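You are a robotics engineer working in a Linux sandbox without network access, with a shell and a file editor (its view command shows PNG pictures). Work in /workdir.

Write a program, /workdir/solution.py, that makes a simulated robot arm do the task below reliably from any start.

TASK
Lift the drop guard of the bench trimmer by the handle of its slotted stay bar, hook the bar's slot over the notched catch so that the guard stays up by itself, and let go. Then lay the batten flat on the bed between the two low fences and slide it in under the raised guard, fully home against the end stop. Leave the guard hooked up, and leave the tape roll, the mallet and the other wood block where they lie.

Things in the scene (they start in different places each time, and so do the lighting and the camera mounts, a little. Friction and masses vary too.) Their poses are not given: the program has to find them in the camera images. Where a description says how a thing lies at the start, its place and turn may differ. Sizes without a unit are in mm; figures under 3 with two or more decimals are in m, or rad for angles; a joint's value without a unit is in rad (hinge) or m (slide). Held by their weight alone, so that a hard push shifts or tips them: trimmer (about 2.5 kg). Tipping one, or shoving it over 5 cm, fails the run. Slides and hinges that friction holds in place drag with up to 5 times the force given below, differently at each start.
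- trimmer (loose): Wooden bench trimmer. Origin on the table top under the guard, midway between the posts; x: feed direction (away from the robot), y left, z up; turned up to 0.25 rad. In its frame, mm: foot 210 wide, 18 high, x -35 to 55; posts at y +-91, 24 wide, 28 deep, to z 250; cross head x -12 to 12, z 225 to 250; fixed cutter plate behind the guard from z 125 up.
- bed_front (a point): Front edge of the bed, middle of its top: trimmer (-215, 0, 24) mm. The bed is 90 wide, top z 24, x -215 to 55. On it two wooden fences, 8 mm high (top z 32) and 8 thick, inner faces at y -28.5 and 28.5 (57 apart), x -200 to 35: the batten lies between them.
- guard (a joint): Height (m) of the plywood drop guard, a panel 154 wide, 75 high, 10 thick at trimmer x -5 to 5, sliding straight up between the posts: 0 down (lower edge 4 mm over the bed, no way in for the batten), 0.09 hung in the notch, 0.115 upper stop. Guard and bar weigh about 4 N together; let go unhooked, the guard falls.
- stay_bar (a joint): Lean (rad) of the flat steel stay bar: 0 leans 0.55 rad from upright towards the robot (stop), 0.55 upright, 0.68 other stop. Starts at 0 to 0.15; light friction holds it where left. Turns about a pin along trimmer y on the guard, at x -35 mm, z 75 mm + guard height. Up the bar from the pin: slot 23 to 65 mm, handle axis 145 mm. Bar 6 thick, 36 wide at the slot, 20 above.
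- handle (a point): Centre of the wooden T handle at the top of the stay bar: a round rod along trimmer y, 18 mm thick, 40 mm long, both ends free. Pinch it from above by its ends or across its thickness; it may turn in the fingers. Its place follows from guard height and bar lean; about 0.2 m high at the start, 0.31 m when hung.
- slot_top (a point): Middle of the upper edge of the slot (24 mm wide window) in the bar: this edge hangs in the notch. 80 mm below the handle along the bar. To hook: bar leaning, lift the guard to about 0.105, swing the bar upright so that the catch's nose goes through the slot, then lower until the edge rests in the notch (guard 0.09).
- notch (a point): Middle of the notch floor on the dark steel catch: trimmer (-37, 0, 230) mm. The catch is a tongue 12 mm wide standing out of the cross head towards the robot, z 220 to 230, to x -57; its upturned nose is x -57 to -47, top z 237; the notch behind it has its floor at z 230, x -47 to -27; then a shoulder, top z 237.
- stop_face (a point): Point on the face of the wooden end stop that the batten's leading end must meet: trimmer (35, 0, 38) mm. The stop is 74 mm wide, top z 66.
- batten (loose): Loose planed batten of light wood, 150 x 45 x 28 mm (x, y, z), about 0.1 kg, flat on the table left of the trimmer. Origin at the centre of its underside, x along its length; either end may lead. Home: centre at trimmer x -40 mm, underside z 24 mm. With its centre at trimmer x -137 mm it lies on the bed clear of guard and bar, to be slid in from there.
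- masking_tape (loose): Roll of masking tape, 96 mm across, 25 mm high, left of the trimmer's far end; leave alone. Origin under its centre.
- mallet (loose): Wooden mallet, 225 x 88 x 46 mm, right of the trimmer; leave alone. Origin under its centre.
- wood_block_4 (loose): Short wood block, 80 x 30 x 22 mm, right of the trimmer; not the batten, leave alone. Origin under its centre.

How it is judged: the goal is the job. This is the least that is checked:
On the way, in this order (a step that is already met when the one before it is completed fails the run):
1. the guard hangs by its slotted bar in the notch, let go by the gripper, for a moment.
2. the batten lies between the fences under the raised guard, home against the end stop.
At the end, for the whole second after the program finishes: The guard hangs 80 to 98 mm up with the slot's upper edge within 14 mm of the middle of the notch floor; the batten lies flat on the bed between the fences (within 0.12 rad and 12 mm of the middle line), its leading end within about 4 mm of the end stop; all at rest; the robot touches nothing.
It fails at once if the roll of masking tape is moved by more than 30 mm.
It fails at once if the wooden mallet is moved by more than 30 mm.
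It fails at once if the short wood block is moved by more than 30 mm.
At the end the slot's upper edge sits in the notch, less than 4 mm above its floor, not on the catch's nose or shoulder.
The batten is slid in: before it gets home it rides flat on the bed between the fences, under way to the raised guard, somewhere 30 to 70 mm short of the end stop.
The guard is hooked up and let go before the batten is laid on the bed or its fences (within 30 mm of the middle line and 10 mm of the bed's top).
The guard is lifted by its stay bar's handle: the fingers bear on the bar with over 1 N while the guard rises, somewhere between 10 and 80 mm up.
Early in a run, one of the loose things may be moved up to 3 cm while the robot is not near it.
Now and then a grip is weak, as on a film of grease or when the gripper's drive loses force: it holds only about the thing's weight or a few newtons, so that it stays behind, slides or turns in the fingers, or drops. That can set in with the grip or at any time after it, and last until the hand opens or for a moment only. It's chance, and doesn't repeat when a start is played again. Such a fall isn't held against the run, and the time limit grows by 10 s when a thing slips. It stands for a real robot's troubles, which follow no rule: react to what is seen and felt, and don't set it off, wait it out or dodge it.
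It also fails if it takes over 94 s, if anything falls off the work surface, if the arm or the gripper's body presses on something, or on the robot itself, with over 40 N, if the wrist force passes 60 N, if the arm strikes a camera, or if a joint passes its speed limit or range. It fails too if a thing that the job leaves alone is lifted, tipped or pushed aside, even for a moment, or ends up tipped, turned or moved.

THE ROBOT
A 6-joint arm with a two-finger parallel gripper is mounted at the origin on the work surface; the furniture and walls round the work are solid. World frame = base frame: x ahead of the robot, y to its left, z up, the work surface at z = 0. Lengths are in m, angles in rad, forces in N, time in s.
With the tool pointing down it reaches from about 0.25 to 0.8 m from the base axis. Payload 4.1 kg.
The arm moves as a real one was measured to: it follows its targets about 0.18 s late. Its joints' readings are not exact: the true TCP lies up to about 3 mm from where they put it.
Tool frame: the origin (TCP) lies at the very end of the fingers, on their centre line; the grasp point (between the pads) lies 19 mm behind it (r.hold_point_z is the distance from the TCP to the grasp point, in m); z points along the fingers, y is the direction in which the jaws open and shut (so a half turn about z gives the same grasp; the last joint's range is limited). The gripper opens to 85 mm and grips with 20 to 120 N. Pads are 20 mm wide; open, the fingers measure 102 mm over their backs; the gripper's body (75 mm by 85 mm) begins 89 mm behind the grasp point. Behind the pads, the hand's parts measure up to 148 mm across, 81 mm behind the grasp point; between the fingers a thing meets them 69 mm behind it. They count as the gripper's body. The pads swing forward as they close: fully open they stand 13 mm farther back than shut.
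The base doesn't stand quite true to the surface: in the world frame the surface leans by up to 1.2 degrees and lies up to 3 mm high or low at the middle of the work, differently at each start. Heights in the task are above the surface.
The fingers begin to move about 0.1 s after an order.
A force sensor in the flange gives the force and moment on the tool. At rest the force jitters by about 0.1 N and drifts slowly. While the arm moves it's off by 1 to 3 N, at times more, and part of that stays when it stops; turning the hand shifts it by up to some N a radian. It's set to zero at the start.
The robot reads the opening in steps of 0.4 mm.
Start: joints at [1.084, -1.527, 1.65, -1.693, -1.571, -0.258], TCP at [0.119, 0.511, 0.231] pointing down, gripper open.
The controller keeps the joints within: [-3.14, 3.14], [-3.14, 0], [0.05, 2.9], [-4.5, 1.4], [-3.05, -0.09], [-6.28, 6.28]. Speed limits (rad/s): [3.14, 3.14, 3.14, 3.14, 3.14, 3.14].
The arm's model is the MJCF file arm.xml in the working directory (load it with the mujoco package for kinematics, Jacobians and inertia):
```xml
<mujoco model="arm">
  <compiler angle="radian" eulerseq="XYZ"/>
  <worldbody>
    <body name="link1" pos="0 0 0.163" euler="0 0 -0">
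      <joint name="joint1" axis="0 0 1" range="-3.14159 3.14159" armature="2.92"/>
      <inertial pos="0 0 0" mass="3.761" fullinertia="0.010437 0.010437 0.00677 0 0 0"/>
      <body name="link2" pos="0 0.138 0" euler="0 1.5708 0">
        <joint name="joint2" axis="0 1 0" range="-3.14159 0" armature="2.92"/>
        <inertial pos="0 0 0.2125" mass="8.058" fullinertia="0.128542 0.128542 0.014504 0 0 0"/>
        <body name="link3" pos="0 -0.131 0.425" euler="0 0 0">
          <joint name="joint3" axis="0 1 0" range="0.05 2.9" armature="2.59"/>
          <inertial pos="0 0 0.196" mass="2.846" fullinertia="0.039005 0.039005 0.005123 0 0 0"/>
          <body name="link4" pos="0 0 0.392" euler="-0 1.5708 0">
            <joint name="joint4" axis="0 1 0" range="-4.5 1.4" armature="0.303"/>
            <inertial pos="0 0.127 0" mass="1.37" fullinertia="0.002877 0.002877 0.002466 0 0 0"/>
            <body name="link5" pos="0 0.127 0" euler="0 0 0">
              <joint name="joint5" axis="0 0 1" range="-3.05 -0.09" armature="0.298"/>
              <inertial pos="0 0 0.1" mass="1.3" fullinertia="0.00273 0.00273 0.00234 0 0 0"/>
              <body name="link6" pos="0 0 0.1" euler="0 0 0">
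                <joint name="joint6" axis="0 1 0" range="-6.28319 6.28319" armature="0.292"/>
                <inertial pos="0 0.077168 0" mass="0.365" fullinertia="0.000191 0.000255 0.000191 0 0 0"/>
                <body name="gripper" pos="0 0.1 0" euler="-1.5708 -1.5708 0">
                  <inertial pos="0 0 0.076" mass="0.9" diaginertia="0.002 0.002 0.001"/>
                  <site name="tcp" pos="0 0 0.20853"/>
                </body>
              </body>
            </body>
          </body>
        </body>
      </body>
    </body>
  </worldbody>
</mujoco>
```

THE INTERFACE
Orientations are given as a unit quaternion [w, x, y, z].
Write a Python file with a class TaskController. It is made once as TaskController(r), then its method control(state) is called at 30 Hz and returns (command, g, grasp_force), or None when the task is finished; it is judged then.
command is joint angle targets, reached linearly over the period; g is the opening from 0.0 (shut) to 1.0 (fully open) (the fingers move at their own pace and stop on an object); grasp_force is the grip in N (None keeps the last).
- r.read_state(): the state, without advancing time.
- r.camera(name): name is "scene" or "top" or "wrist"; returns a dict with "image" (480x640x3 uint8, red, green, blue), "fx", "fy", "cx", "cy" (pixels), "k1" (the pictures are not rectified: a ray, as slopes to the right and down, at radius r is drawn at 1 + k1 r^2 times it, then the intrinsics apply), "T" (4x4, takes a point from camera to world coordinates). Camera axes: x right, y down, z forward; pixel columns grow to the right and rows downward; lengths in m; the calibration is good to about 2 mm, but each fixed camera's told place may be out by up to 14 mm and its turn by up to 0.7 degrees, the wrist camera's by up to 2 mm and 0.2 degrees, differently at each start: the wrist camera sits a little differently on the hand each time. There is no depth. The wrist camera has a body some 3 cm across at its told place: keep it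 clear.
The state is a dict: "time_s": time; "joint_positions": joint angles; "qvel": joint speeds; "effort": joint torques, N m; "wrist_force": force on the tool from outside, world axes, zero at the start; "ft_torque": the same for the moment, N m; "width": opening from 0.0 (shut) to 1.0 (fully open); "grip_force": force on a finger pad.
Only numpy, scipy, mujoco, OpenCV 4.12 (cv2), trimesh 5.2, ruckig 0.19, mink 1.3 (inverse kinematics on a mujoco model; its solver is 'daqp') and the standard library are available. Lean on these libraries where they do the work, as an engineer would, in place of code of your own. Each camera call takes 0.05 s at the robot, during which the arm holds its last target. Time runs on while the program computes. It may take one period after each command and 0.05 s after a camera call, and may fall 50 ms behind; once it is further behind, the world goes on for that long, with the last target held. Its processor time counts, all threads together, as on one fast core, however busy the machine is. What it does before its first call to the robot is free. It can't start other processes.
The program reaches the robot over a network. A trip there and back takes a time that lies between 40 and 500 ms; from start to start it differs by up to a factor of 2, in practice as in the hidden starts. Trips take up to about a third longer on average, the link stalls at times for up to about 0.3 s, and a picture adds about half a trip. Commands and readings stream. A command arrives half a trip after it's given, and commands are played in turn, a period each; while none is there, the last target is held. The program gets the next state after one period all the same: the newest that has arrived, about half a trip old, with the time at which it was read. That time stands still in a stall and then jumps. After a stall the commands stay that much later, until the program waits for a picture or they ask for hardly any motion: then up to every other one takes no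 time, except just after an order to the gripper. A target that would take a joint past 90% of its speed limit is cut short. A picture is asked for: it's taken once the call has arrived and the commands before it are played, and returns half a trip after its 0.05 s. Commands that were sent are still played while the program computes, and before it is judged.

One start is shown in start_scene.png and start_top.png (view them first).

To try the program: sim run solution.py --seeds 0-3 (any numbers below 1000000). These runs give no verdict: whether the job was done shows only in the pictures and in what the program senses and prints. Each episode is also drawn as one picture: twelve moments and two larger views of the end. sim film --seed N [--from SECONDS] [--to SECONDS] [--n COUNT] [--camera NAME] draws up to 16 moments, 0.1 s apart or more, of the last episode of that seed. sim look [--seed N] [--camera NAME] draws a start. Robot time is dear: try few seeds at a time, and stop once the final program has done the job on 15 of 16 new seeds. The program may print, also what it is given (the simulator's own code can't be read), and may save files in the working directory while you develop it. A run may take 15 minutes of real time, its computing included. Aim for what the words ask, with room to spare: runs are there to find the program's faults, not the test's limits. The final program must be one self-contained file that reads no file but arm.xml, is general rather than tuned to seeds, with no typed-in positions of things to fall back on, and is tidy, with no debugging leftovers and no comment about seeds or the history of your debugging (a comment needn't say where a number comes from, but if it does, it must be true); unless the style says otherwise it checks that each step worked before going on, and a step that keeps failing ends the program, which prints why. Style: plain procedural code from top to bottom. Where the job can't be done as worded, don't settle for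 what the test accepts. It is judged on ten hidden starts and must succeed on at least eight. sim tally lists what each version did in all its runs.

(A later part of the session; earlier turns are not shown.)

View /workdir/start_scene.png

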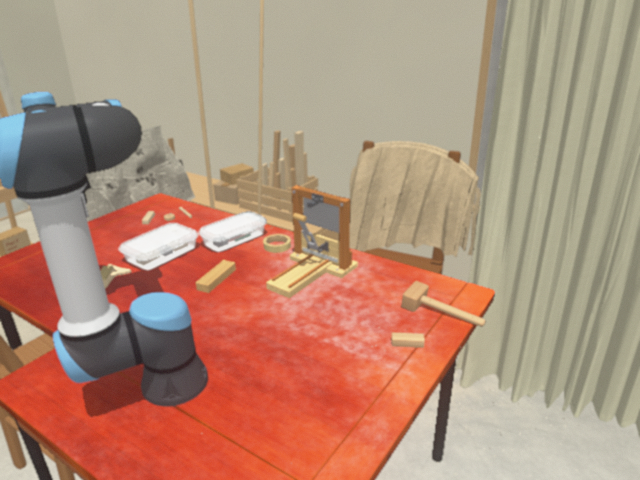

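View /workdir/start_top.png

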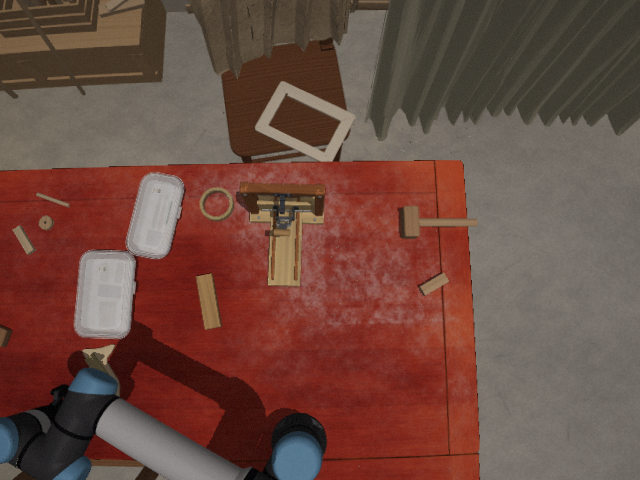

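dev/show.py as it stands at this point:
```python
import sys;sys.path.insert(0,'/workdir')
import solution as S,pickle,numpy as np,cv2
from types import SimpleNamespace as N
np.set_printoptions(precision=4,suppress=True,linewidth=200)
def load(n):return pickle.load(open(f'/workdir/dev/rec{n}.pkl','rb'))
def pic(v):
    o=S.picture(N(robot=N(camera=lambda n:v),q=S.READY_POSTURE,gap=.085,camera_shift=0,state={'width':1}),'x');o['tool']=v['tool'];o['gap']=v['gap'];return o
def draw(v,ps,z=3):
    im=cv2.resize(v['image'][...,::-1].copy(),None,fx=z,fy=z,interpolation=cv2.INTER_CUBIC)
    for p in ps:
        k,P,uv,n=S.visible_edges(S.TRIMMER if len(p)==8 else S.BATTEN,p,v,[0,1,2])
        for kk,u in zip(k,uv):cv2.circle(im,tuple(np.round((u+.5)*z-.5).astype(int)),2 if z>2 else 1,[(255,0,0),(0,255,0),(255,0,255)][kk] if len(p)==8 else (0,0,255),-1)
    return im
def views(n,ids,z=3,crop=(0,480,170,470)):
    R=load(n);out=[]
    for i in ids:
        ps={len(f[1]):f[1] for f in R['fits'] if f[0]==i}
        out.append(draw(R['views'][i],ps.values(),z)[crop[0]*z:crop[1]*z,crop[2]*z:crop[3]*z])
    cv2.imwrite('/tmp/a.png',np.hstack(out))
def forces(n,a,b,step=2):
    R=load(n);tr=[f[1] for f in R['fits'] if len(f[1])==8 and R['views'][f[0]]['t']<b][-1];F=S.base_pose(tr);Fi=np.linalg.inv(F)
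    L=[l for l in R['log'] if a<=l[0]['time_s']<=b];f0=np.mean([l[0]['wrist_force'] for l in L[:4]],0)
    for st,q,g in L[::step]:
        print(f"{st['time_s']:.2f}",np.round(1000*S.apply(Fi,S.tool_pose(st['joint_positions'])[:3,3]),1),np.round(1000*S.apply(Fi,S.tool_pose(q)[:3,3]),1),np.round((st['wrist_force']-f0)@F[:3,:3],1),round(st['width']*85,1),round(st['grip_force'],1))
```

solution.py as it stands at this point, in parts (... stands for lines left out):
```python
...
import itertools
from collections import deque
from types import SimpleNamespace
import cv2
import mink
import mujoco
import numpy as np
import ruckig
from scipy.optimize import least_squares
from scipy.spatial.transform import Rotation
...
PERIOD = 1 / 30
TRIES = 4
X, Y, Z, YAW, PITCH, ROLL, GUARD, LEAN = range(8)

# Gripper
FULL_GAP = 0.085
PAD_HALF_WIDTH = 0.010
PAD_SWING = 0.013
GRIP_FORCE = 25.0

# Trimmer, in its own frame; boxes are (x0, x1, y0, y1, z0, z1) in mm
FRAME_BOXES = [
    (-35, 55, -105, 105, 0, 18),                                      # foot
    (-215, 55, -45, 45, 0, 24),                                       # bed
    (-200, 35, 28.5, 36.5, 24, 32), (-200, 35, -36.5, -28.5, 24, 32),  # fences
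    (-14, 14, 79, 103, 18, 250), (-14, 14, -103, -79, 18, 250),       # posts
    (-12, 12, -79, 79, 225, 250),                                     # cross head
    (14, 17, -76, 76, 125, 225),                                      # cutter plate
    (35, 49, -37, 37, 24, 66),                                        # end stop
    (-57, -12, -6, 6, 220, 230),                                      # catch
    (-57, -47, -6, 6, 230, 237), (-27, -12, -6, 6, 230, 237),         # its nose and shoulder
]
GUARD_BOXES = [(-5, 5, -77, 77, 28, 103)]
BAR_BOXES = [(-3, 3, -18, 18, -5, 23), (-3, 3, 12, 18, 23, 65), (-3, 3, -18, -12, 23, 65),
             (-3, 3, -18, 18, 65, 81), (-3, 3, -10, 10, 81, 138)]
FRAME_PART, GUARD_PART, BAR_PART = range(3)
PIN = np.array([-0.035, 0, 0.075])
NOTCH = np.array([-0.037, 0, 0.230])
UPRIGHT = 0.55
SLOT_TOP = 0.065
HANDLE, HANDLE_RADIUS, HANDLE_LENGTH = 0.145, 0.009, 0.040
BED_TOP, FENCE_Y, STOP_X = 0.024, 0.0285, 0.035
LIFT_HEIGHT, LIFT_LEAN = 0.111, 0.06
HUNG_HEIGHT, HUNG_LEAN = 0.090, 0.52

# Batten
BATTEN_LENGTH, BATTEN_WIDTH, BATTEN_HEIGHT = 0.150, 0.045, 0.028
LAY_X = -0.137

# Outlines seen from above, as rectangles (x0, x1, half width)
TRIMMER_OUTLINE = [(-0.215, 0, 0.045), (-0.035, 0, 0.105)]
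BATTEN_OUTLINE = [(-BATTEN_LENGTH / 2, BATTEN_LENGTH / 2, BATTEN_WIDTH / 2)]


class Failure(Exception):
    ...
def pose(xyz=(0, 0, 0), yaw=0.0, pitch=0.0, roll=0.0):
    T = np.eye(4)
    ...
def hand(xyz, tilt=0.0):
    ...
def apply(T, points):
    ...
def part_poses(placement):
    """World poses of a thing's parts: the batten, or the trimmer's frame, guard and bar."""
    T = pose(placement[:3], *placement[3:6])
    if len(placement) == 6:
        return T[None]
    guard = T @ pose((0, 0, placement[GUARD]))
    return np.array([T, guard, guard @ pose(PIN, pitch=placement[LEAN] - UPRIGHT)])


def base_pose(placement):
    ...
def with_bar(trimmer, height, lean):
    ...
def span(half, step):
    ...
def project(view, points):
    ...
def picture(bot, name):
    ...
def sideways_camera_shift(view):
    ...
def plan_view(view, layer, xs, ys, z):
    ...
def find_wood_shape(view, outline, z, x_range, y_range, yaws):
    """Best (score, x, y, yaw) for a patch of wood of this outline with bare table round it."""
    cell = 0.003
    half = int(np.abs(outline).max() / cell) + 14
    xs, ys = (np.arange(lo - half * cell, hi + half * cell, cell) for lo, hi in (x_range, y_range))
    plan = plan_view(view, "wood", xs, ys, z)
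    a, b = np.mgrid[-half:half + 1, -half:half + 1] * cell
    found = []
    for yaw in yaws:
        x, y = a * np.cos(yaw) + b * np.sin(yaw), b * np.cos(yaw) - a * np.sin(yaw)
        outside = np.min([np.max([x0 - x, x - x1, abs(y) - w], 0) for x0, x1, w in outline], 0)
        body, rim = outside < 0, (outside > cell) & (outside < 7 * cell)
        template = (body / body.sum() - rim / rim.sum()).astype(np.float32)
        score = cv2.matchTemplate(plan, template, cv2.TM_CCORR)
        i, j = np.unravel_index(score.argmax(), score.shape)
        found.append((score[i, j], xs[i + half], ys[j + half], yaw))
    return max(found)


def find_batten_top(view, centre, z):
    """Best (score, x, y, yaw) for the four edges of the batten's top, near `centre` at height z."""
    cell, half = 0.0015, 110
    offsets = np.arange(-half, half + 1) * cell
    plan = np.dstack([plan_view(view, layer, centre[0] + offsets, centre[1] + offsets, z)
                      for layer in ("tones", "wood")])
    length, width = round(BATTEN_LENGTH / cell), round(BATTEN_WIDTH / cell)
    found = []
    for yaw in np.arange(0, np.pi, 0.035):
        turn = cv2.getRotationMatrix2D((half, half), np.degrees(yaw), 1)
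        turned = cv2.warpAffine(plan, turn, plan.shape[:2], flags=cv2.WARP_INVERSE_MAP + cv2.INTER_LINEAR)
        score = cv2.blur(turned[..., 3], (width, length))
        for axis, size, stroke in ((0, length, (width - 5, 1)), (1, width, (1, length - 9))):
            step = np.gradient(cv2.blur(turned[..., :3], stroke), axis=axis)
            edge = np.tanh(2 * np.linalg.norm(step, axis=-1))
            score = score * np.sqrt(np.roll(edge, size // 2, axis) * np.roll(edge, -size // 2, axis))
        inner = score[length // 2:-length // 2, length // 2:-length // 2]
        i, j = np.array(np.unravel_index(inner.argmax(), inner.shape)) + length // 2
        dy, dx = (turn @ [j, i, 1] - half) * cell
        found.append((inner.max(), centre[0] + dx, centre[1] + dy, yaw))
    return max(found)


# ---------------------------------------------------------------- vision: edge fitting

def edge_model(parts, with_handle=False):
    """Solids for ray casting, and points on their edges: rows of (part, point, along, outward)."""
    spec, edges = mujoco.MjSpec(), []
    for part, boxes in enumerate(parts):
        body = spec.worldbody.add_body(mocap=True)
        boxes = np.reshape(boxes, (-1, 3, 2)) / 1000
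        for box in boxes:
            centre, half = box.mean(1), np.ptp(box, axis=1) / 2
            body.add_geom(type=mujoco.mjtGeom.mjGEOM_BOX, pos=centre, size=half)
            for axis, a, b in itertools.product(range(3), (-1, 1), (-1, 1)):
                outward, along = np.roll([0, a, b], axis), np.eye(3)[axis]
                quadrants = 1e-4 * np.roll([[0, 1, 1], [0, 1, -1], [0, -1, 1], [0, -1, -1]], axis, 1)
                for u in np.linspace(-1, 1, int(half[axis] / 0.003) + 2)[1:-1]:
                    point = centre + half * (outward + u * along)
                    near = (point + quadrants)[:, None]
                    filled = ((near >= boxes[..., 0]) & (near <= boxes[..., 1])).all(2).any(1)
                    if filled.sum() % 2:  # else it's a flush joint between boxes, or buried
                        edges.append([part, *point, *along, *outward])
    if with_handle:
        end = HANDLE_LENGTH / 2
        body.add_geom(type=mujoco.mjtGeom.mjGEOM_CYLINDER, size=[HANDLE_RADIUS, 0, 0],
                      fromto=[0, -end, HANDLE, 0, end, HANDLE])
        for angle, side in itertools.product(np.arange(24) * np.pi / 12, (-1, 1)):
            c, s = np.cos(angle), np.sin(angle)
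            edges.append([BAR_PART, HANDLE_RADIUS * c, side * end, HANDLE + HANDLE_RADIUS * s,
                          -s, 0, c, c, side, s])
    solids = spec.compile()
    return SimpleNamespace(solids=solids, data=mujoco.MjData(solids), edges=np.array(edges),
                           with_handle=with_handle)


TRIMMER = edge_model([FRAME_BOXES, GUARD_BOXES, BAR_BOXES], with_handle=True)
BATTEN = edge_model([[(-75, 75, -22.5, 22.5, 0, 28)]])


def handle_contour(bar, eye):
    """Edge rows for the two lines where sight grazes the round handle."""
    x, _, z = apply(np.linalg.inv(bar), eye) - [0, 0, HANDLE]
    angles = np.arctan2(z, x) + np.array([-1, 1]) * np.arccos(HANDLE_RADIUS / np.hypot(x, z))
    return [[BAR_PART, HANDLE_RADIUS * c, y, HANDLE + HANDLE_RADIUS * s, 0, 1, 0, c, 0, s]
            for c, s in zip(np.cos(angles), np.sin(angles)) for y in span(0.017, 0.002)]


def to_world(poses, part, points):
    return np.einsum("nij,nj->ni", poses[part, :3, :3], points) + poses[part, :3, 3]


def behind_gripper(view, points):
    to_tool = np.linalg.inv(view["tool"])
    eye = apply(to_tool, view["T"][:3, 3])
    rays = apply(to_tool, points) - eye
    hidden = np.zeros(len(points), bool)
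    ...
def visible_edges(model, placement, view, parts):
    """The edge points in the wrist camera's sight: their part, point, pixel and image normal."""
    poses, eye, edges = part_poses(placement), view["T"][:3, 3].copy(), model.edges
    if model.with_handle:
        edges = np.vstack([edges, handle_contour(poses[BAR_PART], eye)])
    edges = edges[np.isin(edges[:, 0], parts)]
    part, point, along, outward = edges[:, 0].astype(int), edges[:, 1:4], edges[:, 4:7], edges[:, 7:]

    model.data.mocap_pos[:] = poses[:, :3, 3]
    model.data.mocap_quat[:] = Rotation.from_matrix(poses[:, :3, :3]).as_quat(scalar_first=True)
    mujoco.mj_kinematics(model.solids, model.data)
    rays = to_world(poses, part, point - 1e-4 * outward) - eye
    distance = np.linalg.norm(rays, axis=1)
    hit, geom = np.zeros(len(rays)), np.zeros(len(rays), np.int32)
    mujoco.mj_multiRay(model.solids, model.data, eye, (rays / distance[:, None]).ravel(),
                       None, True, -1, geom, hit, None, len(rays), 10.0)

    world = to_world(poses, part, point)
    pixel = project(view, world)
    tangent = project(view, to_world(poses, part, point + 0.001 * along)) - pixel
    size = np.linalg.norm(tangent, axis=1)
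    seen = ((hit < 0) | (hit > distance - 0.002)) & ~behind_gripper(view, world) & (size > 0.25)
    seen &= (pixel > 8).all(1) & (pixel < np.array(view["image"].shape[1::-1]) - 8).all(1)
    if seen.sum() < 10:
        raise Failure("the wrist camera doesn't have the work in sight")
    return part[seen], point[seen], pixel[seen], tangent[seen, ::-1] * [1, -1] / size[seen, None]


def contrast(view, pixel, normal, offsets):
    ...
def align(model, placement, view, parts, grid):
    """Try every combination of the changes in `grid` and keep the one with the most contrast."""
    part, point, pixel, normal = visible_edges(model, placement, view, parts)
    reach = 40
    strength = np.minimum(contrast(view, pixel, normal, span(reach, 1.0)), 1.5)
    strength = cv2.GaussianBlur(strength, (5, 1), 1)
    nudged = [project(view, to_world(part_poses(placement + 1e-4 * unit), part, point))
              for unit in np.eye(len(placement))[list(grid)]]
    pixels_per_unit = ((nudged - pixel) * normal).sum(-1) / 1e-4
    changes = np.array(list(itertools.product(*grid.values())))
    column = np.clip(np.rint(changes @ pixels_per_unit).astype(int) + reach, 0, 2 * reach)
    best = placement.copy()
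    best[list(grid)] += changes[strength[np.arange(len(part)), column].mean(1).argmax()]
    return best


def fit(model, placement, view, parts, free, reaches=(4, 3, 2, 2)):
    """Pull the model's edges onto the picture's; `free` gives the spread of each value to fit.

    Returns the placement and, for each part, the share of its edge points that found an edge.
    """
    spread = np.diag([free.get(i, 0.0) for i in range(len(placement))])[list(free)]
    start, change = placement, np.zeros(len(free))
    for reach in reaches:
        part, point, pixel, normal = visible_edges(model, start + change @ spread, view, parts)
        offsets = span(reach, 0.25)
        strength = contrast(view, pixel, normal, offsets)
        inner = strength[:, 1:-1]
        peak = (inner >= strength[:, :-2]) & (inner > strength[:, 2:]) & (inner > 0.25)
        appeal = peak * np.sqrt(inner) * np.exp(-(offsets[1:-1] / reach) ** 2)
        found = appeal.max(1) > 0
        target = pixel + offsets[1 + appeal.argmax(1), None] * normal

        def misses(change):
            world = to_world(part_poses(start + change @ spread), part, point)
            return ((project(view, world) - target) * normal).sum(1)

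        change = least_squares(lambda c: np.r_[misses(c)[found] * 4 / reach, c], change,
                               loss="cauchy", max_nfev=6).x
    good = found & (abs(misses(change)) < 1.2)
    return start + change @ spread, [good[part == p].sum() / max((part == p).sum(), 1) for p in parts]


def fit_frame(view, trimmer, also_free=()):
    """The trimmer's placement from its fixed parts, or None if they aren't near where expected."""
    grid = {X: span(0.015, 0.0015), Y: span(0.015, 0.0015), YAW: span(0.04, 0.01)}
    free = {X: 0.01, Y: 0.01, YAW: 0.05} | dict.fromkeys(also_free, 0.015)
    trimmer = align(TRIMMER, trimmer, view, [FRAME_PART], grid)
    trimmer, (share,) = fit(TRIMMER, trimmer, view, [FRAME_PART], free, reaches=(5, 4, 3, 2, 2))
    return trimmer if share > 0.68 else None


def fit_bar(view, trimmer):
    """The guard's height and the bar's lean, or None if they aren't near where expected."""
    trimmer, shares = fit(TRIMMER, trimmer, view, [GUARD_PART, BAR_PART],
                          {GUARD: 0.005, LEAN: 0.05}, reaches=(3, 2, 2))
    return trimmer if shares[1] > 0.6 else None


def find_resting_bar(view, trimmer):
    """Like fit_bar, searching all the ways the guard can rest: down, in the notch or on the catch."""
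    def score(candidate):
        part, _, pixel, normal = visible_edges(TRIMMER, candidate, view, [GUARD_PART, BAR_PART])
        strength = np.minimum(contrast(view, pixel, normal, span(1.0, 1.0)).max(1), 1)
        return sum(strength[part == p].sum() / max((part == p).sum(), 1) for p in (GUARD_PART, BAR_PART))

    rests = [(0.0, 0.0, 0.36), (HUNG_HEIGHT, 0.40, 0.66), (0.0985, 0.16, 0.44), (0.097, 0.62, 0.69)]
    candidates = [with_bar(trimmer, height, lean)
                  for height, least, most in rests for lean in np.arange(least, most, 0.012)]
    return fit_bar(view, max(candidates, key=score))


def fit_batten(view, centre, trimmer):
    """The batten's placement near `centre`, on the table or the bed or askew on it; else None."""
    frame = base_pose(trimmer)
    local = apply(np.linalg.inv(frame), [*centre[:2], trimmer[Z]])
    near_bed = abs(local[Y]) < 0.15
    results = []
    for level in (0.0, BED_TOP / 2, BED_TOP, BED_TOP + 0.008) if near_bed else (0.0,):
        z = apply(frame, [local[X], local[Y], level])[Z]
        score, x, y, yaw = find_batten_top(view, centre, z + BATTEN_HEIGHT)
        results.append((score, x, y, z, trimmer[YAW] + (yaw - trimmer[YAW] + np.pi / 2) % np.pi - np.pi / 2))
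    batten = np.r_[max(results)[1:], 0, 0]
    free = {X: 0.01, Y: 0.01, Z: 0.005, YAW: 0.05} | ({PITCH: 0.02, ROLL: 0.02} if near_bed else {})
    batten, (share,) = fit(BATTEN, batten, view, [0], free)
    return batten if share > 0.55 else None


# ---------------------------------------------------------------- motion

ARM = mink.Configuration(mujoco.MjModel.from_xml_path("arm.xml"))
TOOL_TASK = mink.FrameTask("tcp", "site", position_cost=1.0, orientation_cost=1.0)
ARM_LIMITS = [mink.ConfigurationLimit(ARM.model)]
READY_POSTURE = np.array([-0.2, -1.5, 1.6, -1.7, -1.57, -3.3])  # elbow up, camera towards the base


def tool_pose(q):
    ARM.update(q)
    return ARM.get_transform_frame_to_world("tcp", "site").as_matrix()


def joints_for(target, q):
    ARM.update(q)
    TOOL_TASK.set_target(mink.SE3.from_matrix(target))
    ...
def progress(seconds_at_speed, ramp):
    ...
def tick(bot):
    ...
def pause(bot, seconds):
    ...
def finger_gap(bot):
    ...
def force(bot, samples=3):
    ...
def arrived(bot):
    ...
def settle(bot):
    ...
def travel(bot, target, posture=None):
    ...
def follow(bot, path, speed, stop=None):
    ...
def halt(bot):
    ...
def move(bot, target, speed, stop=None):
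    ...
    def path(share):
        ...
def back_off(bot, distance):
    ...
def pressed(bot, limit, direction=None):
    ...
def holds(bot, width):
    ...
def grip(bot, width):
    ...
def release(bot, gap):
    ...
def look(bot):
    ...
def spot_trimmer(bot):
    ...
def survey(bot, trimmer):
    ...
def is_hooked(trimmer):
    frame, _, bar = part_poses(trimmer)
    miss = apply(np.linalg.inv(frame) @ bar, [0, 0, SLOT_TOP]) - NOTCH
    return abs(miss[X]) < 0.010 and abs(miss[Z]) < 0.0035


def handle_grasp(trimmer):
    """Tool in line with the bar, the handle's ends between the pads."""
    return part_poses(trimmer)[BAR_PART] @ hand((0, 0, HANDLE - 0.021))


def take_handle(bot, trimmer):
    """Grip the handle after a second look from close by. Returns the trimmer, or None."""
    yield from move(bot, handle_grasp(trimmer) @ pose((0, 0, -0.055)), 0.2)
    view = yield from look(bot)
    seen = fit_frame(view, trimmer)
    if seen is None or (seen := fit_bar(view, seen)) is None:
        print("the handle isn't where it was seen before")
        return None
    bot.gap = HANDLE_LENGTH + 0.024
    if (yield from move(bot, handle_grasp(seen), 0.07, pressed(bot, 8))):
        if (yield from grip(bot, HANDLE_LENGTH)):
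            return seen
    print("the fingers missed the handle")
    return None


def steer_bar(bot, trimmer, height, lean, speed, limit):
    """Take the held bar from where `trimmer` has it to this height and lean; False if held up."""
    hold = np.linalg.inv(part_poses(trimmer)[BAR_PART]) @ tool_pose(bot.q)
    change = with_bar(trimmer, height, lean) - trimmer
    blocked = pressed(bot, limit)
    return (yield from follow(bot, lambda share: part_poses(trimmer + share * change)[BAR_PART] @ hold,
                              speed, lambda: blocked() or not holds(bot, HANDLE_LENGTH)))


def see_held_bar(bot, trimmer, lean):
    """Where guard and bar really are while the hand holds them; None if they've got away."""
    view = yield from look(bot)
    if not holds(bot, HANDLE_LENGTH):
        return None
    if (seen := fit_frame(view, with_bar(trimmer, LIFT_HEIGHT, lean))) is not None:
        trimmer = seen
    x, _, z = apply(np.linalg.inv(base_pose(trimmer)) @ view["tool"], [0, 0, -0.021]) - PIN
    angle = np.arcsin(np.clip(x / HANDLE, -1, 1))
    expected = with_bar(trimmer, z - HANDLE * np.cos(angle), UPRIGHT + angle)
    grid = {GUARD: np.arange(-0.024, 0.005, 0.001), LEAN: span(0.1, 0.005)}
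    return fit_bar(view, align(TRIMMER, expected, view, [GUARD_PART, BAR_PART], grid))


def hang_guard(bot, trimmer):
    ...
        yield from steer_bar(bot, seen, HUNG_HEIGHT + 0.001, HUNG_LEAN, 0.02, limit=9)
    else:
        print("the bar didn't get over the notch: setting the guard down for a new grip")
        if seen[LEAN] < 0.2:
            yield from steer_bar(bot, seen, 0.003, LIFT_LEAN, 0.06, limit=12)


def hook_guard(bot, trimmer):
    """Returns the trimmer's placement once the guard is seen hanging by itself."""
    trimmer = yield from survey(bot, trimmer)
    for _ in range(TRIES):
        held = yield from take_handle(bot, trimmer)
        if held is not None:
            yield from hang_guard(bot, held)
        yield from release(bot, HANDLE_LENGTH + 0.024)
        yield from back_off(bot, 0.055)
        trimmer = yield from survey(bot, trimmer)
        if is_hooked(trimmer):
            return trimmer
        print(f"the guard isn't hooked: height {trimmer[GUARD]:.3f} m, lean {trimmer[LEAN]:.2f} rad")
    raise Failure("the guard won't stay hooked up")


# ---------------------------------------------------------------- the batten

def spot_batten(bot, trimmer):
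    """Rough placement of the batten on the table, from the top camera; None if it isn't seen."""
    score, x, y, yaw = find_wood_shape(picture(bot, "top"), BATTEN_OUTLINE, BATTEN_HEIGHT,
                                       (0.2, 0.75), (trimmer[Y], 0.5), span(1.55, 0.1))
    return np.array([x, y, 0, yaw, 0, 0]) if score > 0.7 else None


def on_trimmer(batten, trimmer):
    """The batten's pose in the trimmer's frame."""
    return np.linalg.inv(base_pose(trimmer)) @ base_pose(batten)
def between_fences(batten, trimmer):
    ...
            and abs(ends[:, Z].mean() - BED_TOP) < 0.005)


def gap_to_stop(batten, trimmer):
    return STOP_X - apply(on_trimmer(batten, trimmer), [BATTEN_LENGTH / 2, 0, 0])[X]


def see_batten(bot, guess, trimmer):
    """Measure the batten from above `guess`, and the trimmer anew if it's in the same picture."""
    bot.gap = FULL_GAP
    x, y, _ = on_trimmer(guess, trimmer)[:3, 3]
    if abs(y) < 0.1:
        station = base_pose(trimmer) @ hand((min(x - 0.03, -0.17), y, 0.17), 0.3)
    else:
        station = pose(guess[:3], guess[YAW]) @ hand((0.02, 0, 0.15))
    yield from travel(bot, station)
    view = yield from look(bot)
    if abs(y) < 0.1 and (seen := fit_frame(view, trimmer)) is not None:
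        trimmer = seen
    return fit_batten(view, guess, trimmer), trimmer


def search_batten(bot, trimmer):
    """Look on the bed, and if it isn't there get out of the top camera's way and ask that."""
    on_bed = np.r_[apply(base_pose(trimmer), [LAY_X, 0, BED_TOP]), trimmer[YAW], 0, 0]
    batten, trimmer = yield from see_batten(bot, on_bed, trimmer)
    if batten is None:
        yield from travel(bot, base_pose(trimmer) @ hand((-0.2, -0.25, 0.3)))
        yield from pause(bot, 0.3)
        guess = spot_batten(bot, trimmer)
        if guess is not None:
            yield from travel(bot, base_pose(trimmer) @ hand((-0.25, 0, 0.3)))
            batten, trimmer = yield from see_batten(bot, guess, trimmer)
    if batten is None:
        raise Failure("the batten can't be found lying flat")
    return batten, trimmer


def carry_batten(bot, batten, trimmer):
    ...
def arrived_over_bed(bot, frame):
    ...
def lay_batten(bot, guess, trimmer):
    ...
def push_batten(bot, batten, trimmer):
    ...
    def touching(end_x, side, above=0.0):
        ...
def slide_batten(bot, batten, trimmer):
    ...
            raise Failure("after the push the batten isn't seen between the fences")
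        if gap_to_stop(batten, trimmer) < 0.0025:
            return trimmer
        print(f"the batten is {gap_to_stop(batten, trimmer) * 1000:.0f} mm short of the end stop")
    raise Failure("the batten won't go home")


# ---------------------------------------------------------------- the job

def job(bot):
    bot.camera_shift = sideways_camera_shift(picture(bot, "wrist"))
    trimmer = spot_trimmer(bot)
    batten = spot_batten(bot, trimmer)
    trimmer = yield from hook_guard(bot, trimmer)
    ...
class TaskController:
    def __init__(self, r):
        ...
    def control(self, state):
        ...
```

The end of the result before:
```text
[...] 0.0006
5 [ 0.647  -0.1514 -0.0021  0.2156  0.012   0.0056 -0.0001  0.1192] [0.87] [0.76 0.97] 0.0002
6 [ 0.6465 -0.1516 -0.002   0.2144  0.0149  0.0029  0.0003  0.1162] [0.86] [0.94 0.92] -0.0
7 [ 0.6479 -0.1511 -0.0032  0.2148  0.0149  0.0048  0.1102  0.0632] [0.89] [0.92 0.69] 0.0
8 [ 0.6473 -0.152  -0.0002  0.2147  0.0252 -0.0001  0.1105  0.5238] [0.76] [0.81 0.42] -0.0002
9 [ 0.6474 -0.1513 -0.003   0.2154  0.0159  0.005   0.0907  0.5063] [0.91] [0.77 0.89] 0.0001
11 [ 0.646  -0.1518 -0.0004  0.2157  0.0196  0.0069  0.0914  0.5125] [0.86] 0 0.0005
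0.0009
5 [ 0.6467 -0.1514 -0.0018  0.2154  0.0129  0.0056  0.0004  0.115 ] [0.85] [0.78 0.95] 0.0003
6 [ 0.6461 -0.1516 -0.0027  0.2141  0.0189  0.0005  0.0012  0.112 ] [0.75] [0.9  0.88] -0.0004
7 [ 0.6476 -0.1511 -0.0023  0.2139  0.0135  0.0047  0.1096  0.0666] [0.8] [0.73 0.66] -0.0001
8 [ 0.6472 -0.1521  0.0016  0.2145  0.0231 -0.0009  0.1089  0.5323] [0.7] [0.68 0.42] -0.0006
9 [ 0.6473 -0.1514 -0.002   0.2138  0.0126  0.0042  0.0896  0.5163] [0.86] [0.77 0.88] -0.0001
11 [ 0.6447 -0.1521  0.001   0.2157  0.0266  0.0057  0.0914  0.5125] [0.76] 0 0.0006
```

```bash
cd /workdir; cat > /tmp/ed.py <<'E'
s=open('solution.py').read()
def rep(a,b,n=1):
    global s
    assert s.count(a)>=1,a
    s=s.replace(a,b)
def between(a,b,new):
    global s
    i=s.index(a);j=s.index(b,i);s=s[:i]+new+s[j:]
rep("FRAME_PART, GUARD_PART, BAR_PART = range(3)\n","FRAME_PART, GUARD_PART, BAR_PART, HANDLE_PART = range(4)\nMOVING_PARTS = [GUARD_PART, BAR_PART, HANDLE_PART]\n")
rep("GRIP_FORCE = 25.0\n","GRIP_FORCE = 22.0\nHANDLE_DEPTH = 0.021  # the handle's axis behind the fingers' ends\n")
rep("the trimmer's frame, guard and bar.","the trimmer's frame, guard, bar and handle.")
rep("    return np.array([T, guard, guard @ pose(PIN, pitch=placement[LEAN] - UPRIGHT)])","    bar = guard @ pose(PIN, pitch=placement[LEAN] - UPRIGHT)\n    return np.array([T, guard, bar, bar @ pose((0, 0, HANDLE))])")
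rep("def find_batten_top(view, centre, z):","def find_batten_top(view, centre, z, yaws):")
rep("    for yaw in np.arange(0, np.pi, 0.035):\n        turn","    for yaw in yaws:\n        turn")
between("def edge_model","def to_world",'''def edge_model(parts, with_handle=False):
    """Solids for ray casting, and points on their edges: rows of (part, point, along, inset).

    The inset allows for outer edges being slightly rounded.
    """
    spec, edges = mujoco.MjSpec(), []
    for part, boxes in enumerate(parts):
        body = spec.worldbody.add_body(mocap=True)
        boxes = np.reshape(boxes, (-1, 3, 2)) / 1000
        for box in boxes:
            centre, half = box.mean(1), np.ptp(box, axis=1) / 2
            body.add_geom(type=mujoco.mjtGeom.mjGEOM_BOX, pos=centre, size=half)
            for axis, a, b in itertools.product(range(3), (-1, 1), (-1, 1)):
                outward, along = np.roll([0, a, b], axis), np.eye(3)[axis]
                quadrants = 1e-4 * np.roll([[0, 1, 1], [0, 1, -1], [0, -1, 1], [0, -1, -1]], axis, 1)
                for u in np.linspace(-1, 1, int(half[axis] / 0.003) + 2)[1:-1]:
                    point = centre + half * (outward + u * along)
                    near = (point + quadrants)[:, None]
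                    filled = ((near >= boxes[..., 0]) & (near <= boxes[..., 1])).all(2).any(1).sum()
                    if filled % 2:  # else it's a flush joint between boxes, or buried
                        rounded = filled == 1 and point[Z] > 0
                        edges.append([part, *point, *along, *(-0.0004 * outward * rounded)])
    if with_handle:
        end = HANDLE_LENGTH / 2
        spec.worldbody.add_body(mocap=True).add_geom(
            type=mujoco.mjtGeom.mjGEOM_CYLINDER, size=[HANDLE_RADIUS, 0, 0], fromto=[0, -end, 0, 0, end, 0])
        for angle, y in itertools.product(np.arange(24) * np.pi / 12, (-end, end)):
            c, s = np.cos(angle), np.sin(angle)
            edges.append([HANDLE_PART, HANDLE_RADIUS * c, y, HANDLE_RADIUS * s, -s, 0, c, 0, 0, 0])
    solids = spec.compile()
    return SimpleNamespace(solids=solids, data=mujoco.MjData(solids), edges=np.array(edges),
                           with_handle=with_handle)


TRIMMER = edge_model([FRAME_BOXES, GUARD_BOXES, BAR_BOXES], with_handle=True)
BATTEN = edge_model([[(-75, 75, -22.5, 22.5, 0, 28)]])


def handle_contour(handle, eye):
    """Edge rows for the two lines where sight grazes the round handle."""
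    x, _, z = apply(np.linalg.inv(handle), eye)
    angles = np.arctan2(z, x) + np.array([-1, 1]) * np.arccos(HANDLE_RADIUS / np.hypot(x, z))
    return [[HANDLE_PART, HANDLE_RADIUS * np.cos(angle), y, HANDLE_RADIUS * np.sin(angle), 0, 1, 0, 0, 0, 0]
            for angle in angles for y in span(0.016, 0.001)]


''')
rep("handle_contour(poses[BAR_PART], eye)","handle_contour(poses[HANDLE_PART], eye)")
rep("part, point, along, outward = edges","part, point, along, inset = edges")
rep("rays = to_world(poses, part, point - 1e-4 * outward) - eye","rays = to_world(poses, part, point) - eye")
rep("    world = to_world(poses, part, point)\n    pixel","    point = point + inset\n    world = to_world(poses, part, point)\n    pixel")
rep("    reach = 40\n","    reach = 60\n")
rep('''        change = least_squares(lambda c: np.r_[misses(c)[found] * 4 / reach, c], change,
                               loss="cauchy", max_nfev=6).x
''','''        def costs(change):
            """Edge misses under a Cauchy loss, then the pull towards the start."""
            miss = misses(change)[found] * 4 / reach
            return np.r_[np.sign(miss) * np.sqrt(np.log1p(miss ** 2)), change]

        change = least_squares(costs, change, max_nfev=6).x
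''')
between("def fit_frame","# ---------------------------------------------------------------- motion",'''def fit_frame(view, trimmer, also_free=()):
    """The trimmer's placement from its fixed parts; None if they aren't within 35 mm of `trimmer`."""
    for reach, step, turn in ((0.036, 0.002, 0.02), (0.006, 0.001, 0.04)):
        grid = {X: span(reach, step), Y: span(reach, step), YAW: span(turn, 0.01)}
        trimmer = align(TRIMMER, trimmer, view, [FRAME_PART], grid)
    free = {X: 0.01, Y: 0.01, YAW: 0.05} | dict.fromkeys(also_free, 0.015)
    trimmer, (share,) = fit(TRIMMER, trimmer, view, [FRAME_PART], free, reaches=(5, 4, 3, 2, 2))
    return trimmer if share > 0.66 else None


def fit_bar(view, trimmer, free):
    """Guard, bar and handle fitted near `trimmer`; None if the handle isn't there."""
    trimmer, (*_, handle_share) = fit(TRIMMER, trimmer, view, MOVING_PARTS, free, reaches=(3, 2, 2))
    return trimmer if handle_share > 0.55 else None


def find_resting_bar(view, trimmer):
    """Like fit_bar, searching all the ways the guard can rest: down, in the notch or on the catch."""
    def score(candidate):
        part, _, pixel, normal = visible_edges(TRIMMER, candidate, view, MOVING_PARTS)
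        strength = np.minimum(contrast(view, pixel, normal, span(1.0, 1.0)).max(1), 1)
        return sum(strength[part == p].sum() / max((part == p).sum(), 1) for p in MOVING_PARTS)

    rests = [(0.0, 0.0, 0.36), (HUNG_HEIGHT, 0.40, 0.66), (0.0985, 0.16, 0.44), (0.097, 0.62, 0.69)]
    candidates = [with_bar(trimmer, height, lean)
                  for height, least, most in rests for lean in np.arange(least, most, 0.012)]
    return fit_bar(view, max(candidates, key=score), {Y: 0.001, GUARD: 0.003, LEAN: 0.05})


def fit_batten_on_bed(view, trimmer):
    """The batten's placement if it lies flat between the fences, else None."""
    frame = base_pose(trimmer)
    centre = apply(frame, [-0.12, 0, BED_TOP + BATTEN_HEIGHT])
    _, x, y, yaw = find_batten_top(view, centre, centre[Z], trimmer[YAW] + span(0.08, 0.02))
    x, y, _ = apply(np.linalg.inv(frame), [x, y, centre[Z]])
    batten = np.r_[apply(frame, [x, y, BED_TOP]), yaw, trimmer[PITCH], trimmer[ROLL]]
    batten, (share,) = fit(BATTEN, batten, view, [0], {X: 0.003, Y: 0.003, YAW: 0.03}, reaches=(3, 2, 2))
    return batten if share > 0.6 and between_fences(batten, trimmer) else None


def fit_loose_batten(view, centre, trimmer):
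    """The batten's placement near `centre`, on the table or askew on the bed; None if not there."""
    frame = base_pose(trimmer)
    x, y, _ = apply(np.linalg.inv(frame), centre[:3])
    near_bed = abs(y) < 0.1
    found = []
    for level in (0.0, BED_TOP / 2, BED_TOP + 0.004) if near_bed else (0.0,):
        z = apply(frame, [x, y, level])[Z]
        found.append((*find_batten_top(view, centre, z + BATTEN_HEIGHT, trimmer[YAW] + span(1.575, 0.035)), z))
    _, x, y, yaw, z = max(found)
    free = {X: 0.01, Y: 0.01, Z: 0.003, YAW: 0.05} | ({PITCH: 0.05} if near_bed else {})
    batten, (share,) = fit(BATTEN, np.array([x, y, z, yaw, 0, 0]), view, [0], free)
    return batten if share > 0.65 else None


''')
rep("frame, _, bar = part_poses(trimmer)","frame, _, bar, _ = part_poses(trimmer)")
rep("    return part_poses(trimmer)[BAR_PART] @ hand((0, 0, HANDLE - 0.021))","    return part_poses(trimmer)[HANDLE_PART] @ hand((0, 0, -HANDLE_DEPTH))")
between("def take_handle","def steer_bar",'''def take_handle(bot, trimmer):
    """Grip the handle once it's seen from close by to be in line. Returns the trimmer, or None."""
    for _ in range(TRIES):
        yield from move(bot, handle_grasp(trimmer) @ pose((0, 0, -0.055)), 0.2)
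        view = yield from look(bot)
        before, trimmer = trimmer, fit_frame(view, trimmer)
        if trimmer is None or (trimmer := find_resting_bar(view, trimmer)) is None:
            print("the handle isn't where it was seen before")
            return None
        if np.linalg.norm(handle_grasp(trimmer)[:3, 3] - handle_grasp(before)[:3, 3]) < 0.005:
            bot.gap = HANDLE_LENGTH + 0.024
            reached = yield from move(bot, handle_grasp(trimmer), 0.06, pressed(bot, 8))
            if reached and (yield from grip(bot, HANDLE_LENGTH)):
                return trimmer
            break
    print("the fingers didn't get hold of the handle")
    return None


''')
between("def see_held_bar","def hook_guard",'''def see_held_bar(bot, trimmer):
    """Guard and bar as the hand's place has them, less any slip seen; None if the handle is gone."""
    view = yield from look(bot)
    if not holds(bot, HANDLE_LENGTH):
        return None
    x, _, z = apply(np.linalg.inv(base_pose(trimmer)) @ view["tool"], [0, 0, -HANDLE_DEPTH]) - PIN
    angle = np.arcsin(x / HANDLE)
    held = with_bar(trimmer, z - HANDLE * np.cos(angle), UPRIGHT + angle)
    seen = align(TRIMMER, held, view, [BAR_PART, HANDLE_PART], {GUARD: np.arange(-0.022, 0.004, 0.0005)})
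    seen = fit_bar(view, seen, {Y: 0.002, GUARD: 0.003})
    return held if seen is not None and seen[GUARD] > held[GUARD] - 0.003 else seen


def hang_guard(bot, trimmer):
    """With the handle in hand: lift, swing the slot over the catch, lower into the notch."""
    lean = LIFT_LEAN if trimmer[GUARD] < HUNG_HEIGHT / 2 else trimmer[LEAN]
    yield from steer_bar(bot, trimmer, LIFT_HEIGHT, lean, 0.06, limit=18)
    seen = yield from see_held_bar(bot, trimmer)
    if seen is not None and seen[GUARD] > LIFT_HEIGHT - 0.003:
        yield from steer_bar(bot, seen, LIFT_HEIGHT, HUNG_LEAN, 0.035, limit=9)
        seen = yield from see_held_bar(bot, trimmer)
    if seen is None:
        print("the handle has slipped out of the fingers")
    elif abs(seen[LEAN] - HUNG_LEAN) < 0.08:
        yield from steer_bar(bot, seen, HUNG_HEIGHT + 0.0015, HUNG_LEAN, 0.015, limit=9)
    elif seen[LEAN] < 0.35:
        print("the bar has slipped or stuck: setting the guard down for a new grip")
        if (yield from steer_bar(bot, seen, seen[GUARD], LIFT_LEAN, 0.035, limit=9)):
            yield from steer_bar(bot, with_bar(seen, seen[GUARD], LIFT_LEAN), 0.005, LIFT_LEAN, 0.06, limit=15)


''')
between("def see_batten","# ---------------------------------------------------------------- the job",'''def see_bed(bot, trimmer):
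    """Look along the bed. Returns the batten if it's between the fences, the trimmer and the view."""
    bot.gap = FULL_GAP
    yield from travel(bot, base_pose(trimmer) @ hand((-0.17, 0, 0.17), 0.3))
    view = yield from look(bot)
    if (seen := fit_frame(view, trimmer)) is not None:
        trimmer = seen
    return fit_batten_on_bed(view, trimmer), trimmer, view


def see_batten(bot, guess, trimmer):
    """Measure the batten near `guess`. Returns it (None if it isn't there) and the trimmer."""
    x, y, _ = on_trimmer(guess, trimmer)[:3, 3]
    if abs(y) < 0.1 and x > -0.24:
        batten, trimmer, view = yield from see_bed(bot, trimmer)
        if batten is not None:
            return batten, trimmer
    else:
        bot.gap = FULL_GAP
        yield from travel(bot, pose(guess[:3], guess[YAW]) @ hand((0.015, 0, 0.15)))
        view = yield from look(bot)
    return fit_loose_batten(view, guess, trimmer), trimmer


def search_batten(bot, trimmer):
    """Ask the top camera, from out of its way; failing that, look on the bed."""
    frame = base_pose(trimmer)
    yield from move(bot, pose((0, 0, 0.1)) @ tool_pose(bot.q), 0.25)
    yield from travel(bot, frame @ hand((-0.2, -0.25, 0.3)))
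    yield from pause(bot, 0.3)
    guess = spot_batten(bot, trimmer)
    if guess is None:
        guess = np.r_[apply(frame, [LAY_X, 0, BED_TOP]), trimmer[YAW], 0, 0]
    yield from travel(bot, frame @ hand((-0.22, 0, 0.28)))
    batten, trimmer = yield from see_batten(bot, guess, trimmer)
    if batten is None:
        raise Failure("the batten can't be found lying flat")
    return batten, trimmer


def take_batten(bot, batten, trimmer):
    """Grip the batten across its middle; True if it's held."""
    grasp = base_pose(batten) @ BATTEN_HOLD
    x, y, z = apply(np.linalg.inv(base_pose(trimmer)), grasp[:3, 3])
    near_bed = abs(y) < 0.1 and x > -0.25
    if near_bed:  # keep the fingertips above the bed and its fences
        grasp[Z, 3] += max(0.0, BED_TOP + 0.010 - z)
    bot.gap = BATTEN_WIDTH + 0.020
    yield from move(bot, pose((0, 0, 0.04)) @ grasp, 0.2)
    yield from settle(bot)
    reached = yield from move(bot, grasp, 0.015 if near_bed else 0.05, pressed(bot, 6))
    return reached and (yield from grip(bot, BATTEN_WIDTH))


def carry_batten(bot, batten, trimmer):
    """Bring the held batten over the bed from the front, where a fall leaves it flat; True if there."""
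    frame = base_pose(trimmer)
    x, y, z = on_trimmer(batten, trimmer)[:3, 3]
    height = max(BED_TOP + 0.018, z + 0.014)
    route = [(pose((x, y, height), batten[YAW] - trimmer[YAW]), 0.1)]
    if abs(y) > 0.07:
        route += [(pose((FRONT_X, np.clip(y, -0.12, 0.12), height)), 0.2), (pose((FRONT_X, 0, height)), 0.2)]
    route += [(pose((LAY_X, 0, height)), 0.12)]
    blocked = pressed(bot, 20)
    for waypoint, speed in route:
        if not (yield from move(bot, frame @ waypoint @ BATTEN_HOLD, speed,
                                lambda: blocked() or not holds(bot, BATTEN_WIDTH))):
            return False
    return True


def lower_batten(bot, trimmer):
    """Lower the held batten until the bed is felt."""
    frame = base_pose(trimmer)
    yield from pause(bot, 0.2)
    touched = pressed(bot, 3, frame[:3, Z])
    for above, speed in ((0.003, 0.009), (-0.003, 0.0025)):
        if not (yield from move(bot, frame @ pose((LAY_X, 0, BED_TOP + above)) @ BATTEN_HOLD, speed,
                                lambda: touched() or not holds(bot, BATTEN_WIDTH))):
            break


def lay_batten(bot, guess, trimmer):
    """Returns the placements of batten and trimmer once the batten is seen between the fences."""
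    for attempt in range(TRIES + 1):
        batten = None
        if guess is not None:
            batten, trimmer = yield from see_batten(bot, guess, trimmer)
        if batten is None:
            batten, trimmer = yield from search_batten(bot, trimmer)
        if between_fences(batten, trimmer):
            return batten, trimmer
        if attempt == TRIES:
            raise Failure("the batten won't lie between the fences")
        if not (yield from take_batten(bot, batten, trimmer)):
            print("the fingers didn't get hold of the batten")
        elif (yield from carry_batten(bot, batten, trimmer)):
            yield from lower_batten(bot, trimmer)
        else:
            print("the batten was lost or held up on its way to the bed")
        left = tool_pose(bot.q) @ np.linalg.inv(BATTEN_HOLD)
        guess = np.r_[left[:2, 3], trimmer[Z], np.arctan2(left[Y, X], left[X, X]), 0, 0]
        yield from release(bot, BATTEN_WIDTH + 0.020)
        yield from back_off(bot, 0.05)


def push_batten(bot, batten, trimmer):
    """Push the batten's trailing end with the fingertips; True if the end stop is felt."""
    frame = base_pose(trimmer)
    x, y, _ = apply(on_trimmer(batten, trimmer), [-BATTEN_LENGTH / 2, 0, 0])
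    start, home = min(x, LAY_X - BATTEN_LENGTH / 2) - 0.014, STOP_X - BATTEN_LENGTH

    def pushing(end_x, side=0.0, above=0.0):
        return frame @ hand((end_x - PAD_HALF_WIDTH, side, BED_TOP + 0.012 + above), tilt=0.2)

    bot.gap = 0.012
    yield from move(bot, pushing(start, y, above=0.04), 0.2)
    yield from settle(bot)
    felt = False
    if (yield from move(bot, pushing(start, y), 0.05, pressed(bot, 8))):
        if (yield from move(bot, pushing(home - 0.004), 0.04, pressed(bot, 8))):
            yield from pause(bot, 0.2)
            felt = not (yield from move(bot, pushing(home + 0.005), 0.0025, pressed(bot, 3, -frame[:3, X])))
    yield from move(bot, pose(-0.015 * frame[:3, X]) @ tool_pose(bot.q), 0.06)
    yield from back_off(bot, 0.05)
    return felt


def feed_batten(bot, guess, trimmer):
    """Lay the batten on the bed and slide it in. Returns the trimmer once the batten is seen home."""
    for _ in range(TRIES):
        batten, trimmer = yield from lay_batten(bot, guess, trimmer)
        felt = yield from push_batten(bot, batten, trimmer)
        guess = batten
        batten, trimmer, _ = yield from see_bed(bot, trimmer)
        if batten is not None and abs(gap_to_stop(batten, trimmer)) < (0.004 if felt else 0.002):
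            return trimmer
        print("after the push the batten isn't seen against the end stop")
    raise Failure("the batten won't go home")


''')
rep('''    if batten is None:
        batten, trimmer = yield from search_batten(bot, trimmer)
    batten, trimmer = yield from lay_batten(bot, batten, trimmer)
    trimmer = yield from slide_batten(bot, batten, trimmer)
''','''    trimmer = yield from feed_batten(bot, batten, trimmer)
''')
rep("LAY_X = -0.137\n","LAY_X, FRONT_X = -0.137, -0.280  # its centre when laid on the bed, and when lined up before it\n")
rep("# ---------------------------------------------------------------- the batten\n\n","# ---------------------------------------------------------------- the batten\n\nBATTEN_HOLD = hand((0, 0, 0.010))  # high enough for the fingertips to clear the fences\n\n\n")
rep("(0.2, 0.75), (trimmer[Y], 0.5), span(1.55, 0.1))","(0.2, 0.75), (trimmer[Y] - 0.1, 0.5), trimmer[YAW] + span(1.55, 0.1))")
open('solution.py','w').write(s)
E
python /tmp/ed.py; cd dev; sed -i 's/\[0,1,2\])/[0,1,2,3])/; s/(255,0,255)\]\[kk\]/(255,0,255),(0,255,255)][kk]/' show.py
sed -i "s/^VERB=.*/VERB=['steer_bar','grip','hook_guard','carry_batten','push_batten','lower_batten','see_held_bar']/" wrap.py
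cat > t4.py <<'E'
from show import *
import time
R=load(1)
F={f[0]:f[1] for f in R['fits'] if len(f[1])==8}
vs={i:pic(R['views'][i]) for i in range(3,15)}
f0=S.fit
def fit(*a,**k):
    r=f0(*a,**k);print('     ',a[3],r[0],np.round(r[1],2));return r
S.fit=fit
for i,j in ((4,3),(6,5),(9,5)):
    t=time.time();p=S.fit_frame(vs[i],F[j],(2,4,5) if i==9 else ());S.find_resting_bar(vs[i],p);print(i,time.time()-t)
for i in (7,8):
  for dz in (0,.006,.014):
    v=dict(vs[i]);tr=F[6];x,_,z=S.apply(np.linalg.inv(S.base_pose(tr))@v['tool'],[0,0,-.021])-S.PIN;a=np.arcsin(x/.145)
    held=S.with_bar(tr,z-.145*np.cos(a)+dz,.55+a);print(i,dz,held[6:])
    seen=S.align(S.TRIMMER,held,v,[2,3],{6:np.arange(-.022,.004,.0005)});S.fit_bar(v,seen,{1:.002,6:.003})
for i in (11,12,13,14):
    t=time.time();p=S.fit_frame(vs[i],F[9]);b=S.fit_batten_on_bed(vs[i],p);print(i,None if b is None else S.on_trimmer(b,p)[:3,3],time.time()-t)
print(S.fit_loose_batten(vs[10],np.array([.44,.2,0]),F[9]))
E
python t4.py
```

```text
      [0] [ 0.6481 -0.1509 -0.0037  0.2175  0.0115  0.0062  0.0008  0.1197] [0.88]
      [1, 2, 3] [ 0.6481 -0.1507 -0.0037  0.2175  0.0115  0.0062 -0.0002  0.1219] [0.9  0.77 0.92]
4 0.2431631088256836
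      [0] [ 0.6474 -0.1513 -0.0029  0.2156  0.0095  0.0052  0.      0.1225] [0.87]
      [1, 2, 3] [ 0.6474 -0.1511 -0.0029  0.2156  0.0095  0.0052  0.0002  0.1245] [0.94 0.85 0.98]
6 0.19745445251464844
      [0] [ 0.6474 -0.1514 -0.0036  0.2155  0.017   0.0049  0.      0.1225] [0.75]
      [1, 2, 3] [ 0.6474 -0.1513 -0.0036  0.2155  0.017   0.0049  0.091   0.5082] [0.77 0.83 1.  ]
9 0.2872474193572998
7 0 [0.111 0.06 ]
      [1, 2, 3] [ 0.6475 -0.151  -0.0029  0.2147  0.0095  0.0052  0.1106  0.06  ] [0.84 0.67 0.97]
7 0.006 [0.117 0.06 ]
      [1, 2, 3] [ 0.6475 -0.151  -0.0029  0.2147  0.0095  0.0052  0.1106  0.06  ] [0.84 0.66 0.97]
7 0.014 [0.125 0.06 ]
      [1, 2, 3] [ 0.6475 -0.1511 -0.0029  0.2147  0.0095  0.0052  0.1124  0.06  ] [0.9  0.71 0.49]
8 0 [0.1099 0.5281]
      [1, 2, 3] [ 0.6475 -0.1508 -0.0029  0.2147  0.0095  0.0052  0.1084  0.5281] [0.97 0.71 0.99]
8 0.006 [0.1159 0.5281]
      [1, 2, 3] [ 0.6475 -0.1508 -0.0029  0.2147  0.0095  0.0052  0.1084  0.5281] [0.97 0.7  0.99]
8 0.014 [0.1239 0.5281]
      [1, 2, 3] [ 0.6475 -0.1508 -0.0029  0.2147  0.0095  0.0052  0.1084  0.5281] [0.97 0.71 0.99]
      [0] [ 0.648  -0.1516 -0.0039  0.2155  0.0132  0.0038  0.0914  0.5125] [0.91]
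      [0] [ 0.5193 -0.182   0.0218  0.1987  0.0132  0.0038] [0.43]
11 None 0.1457536220550537
      [0] [ 0.6476 -0.1516 -0.0039  0.2165  0.0132  0.0038  0.0914  0.5125] [0.89]
      [0] [ 0.5192 -0.1803  0.0218  0.217   0.0132  0.0038] [0.86]
12 [-0.1319 -0.0003  0.024 ] 0.13108587265014648
      [0] [ 0.6479 -0.1516 -0.0039  0.2158  0.0132  0.0038  0.0914  0.5125] [0.92]
      [0] [ 0.5189 -0.1803  0.0218  0.2178  0.0132  0.0038] [0.87]
13 [-0.1325 -0.0004  0.024 ] 0.13492131233215332
      [0] [ 0.6476 -0.1516 -0.0039  0.2163  0.0132  0.0038  0.0914  0.5125] [0.9]
      [0] [ 0.5187 -0.1803  0.0218  0.216   0.0132  0.0038] [0.87]
14 [-0.1324 -0.0002  0.024 ] 0.13154864311218262
      [0] [0.4555 0.1807 0.0014 0.8058 0.     0.    ] [0.99]
[0.4555 0.1807 0.0014 0.8058 0.     0.    ]
```

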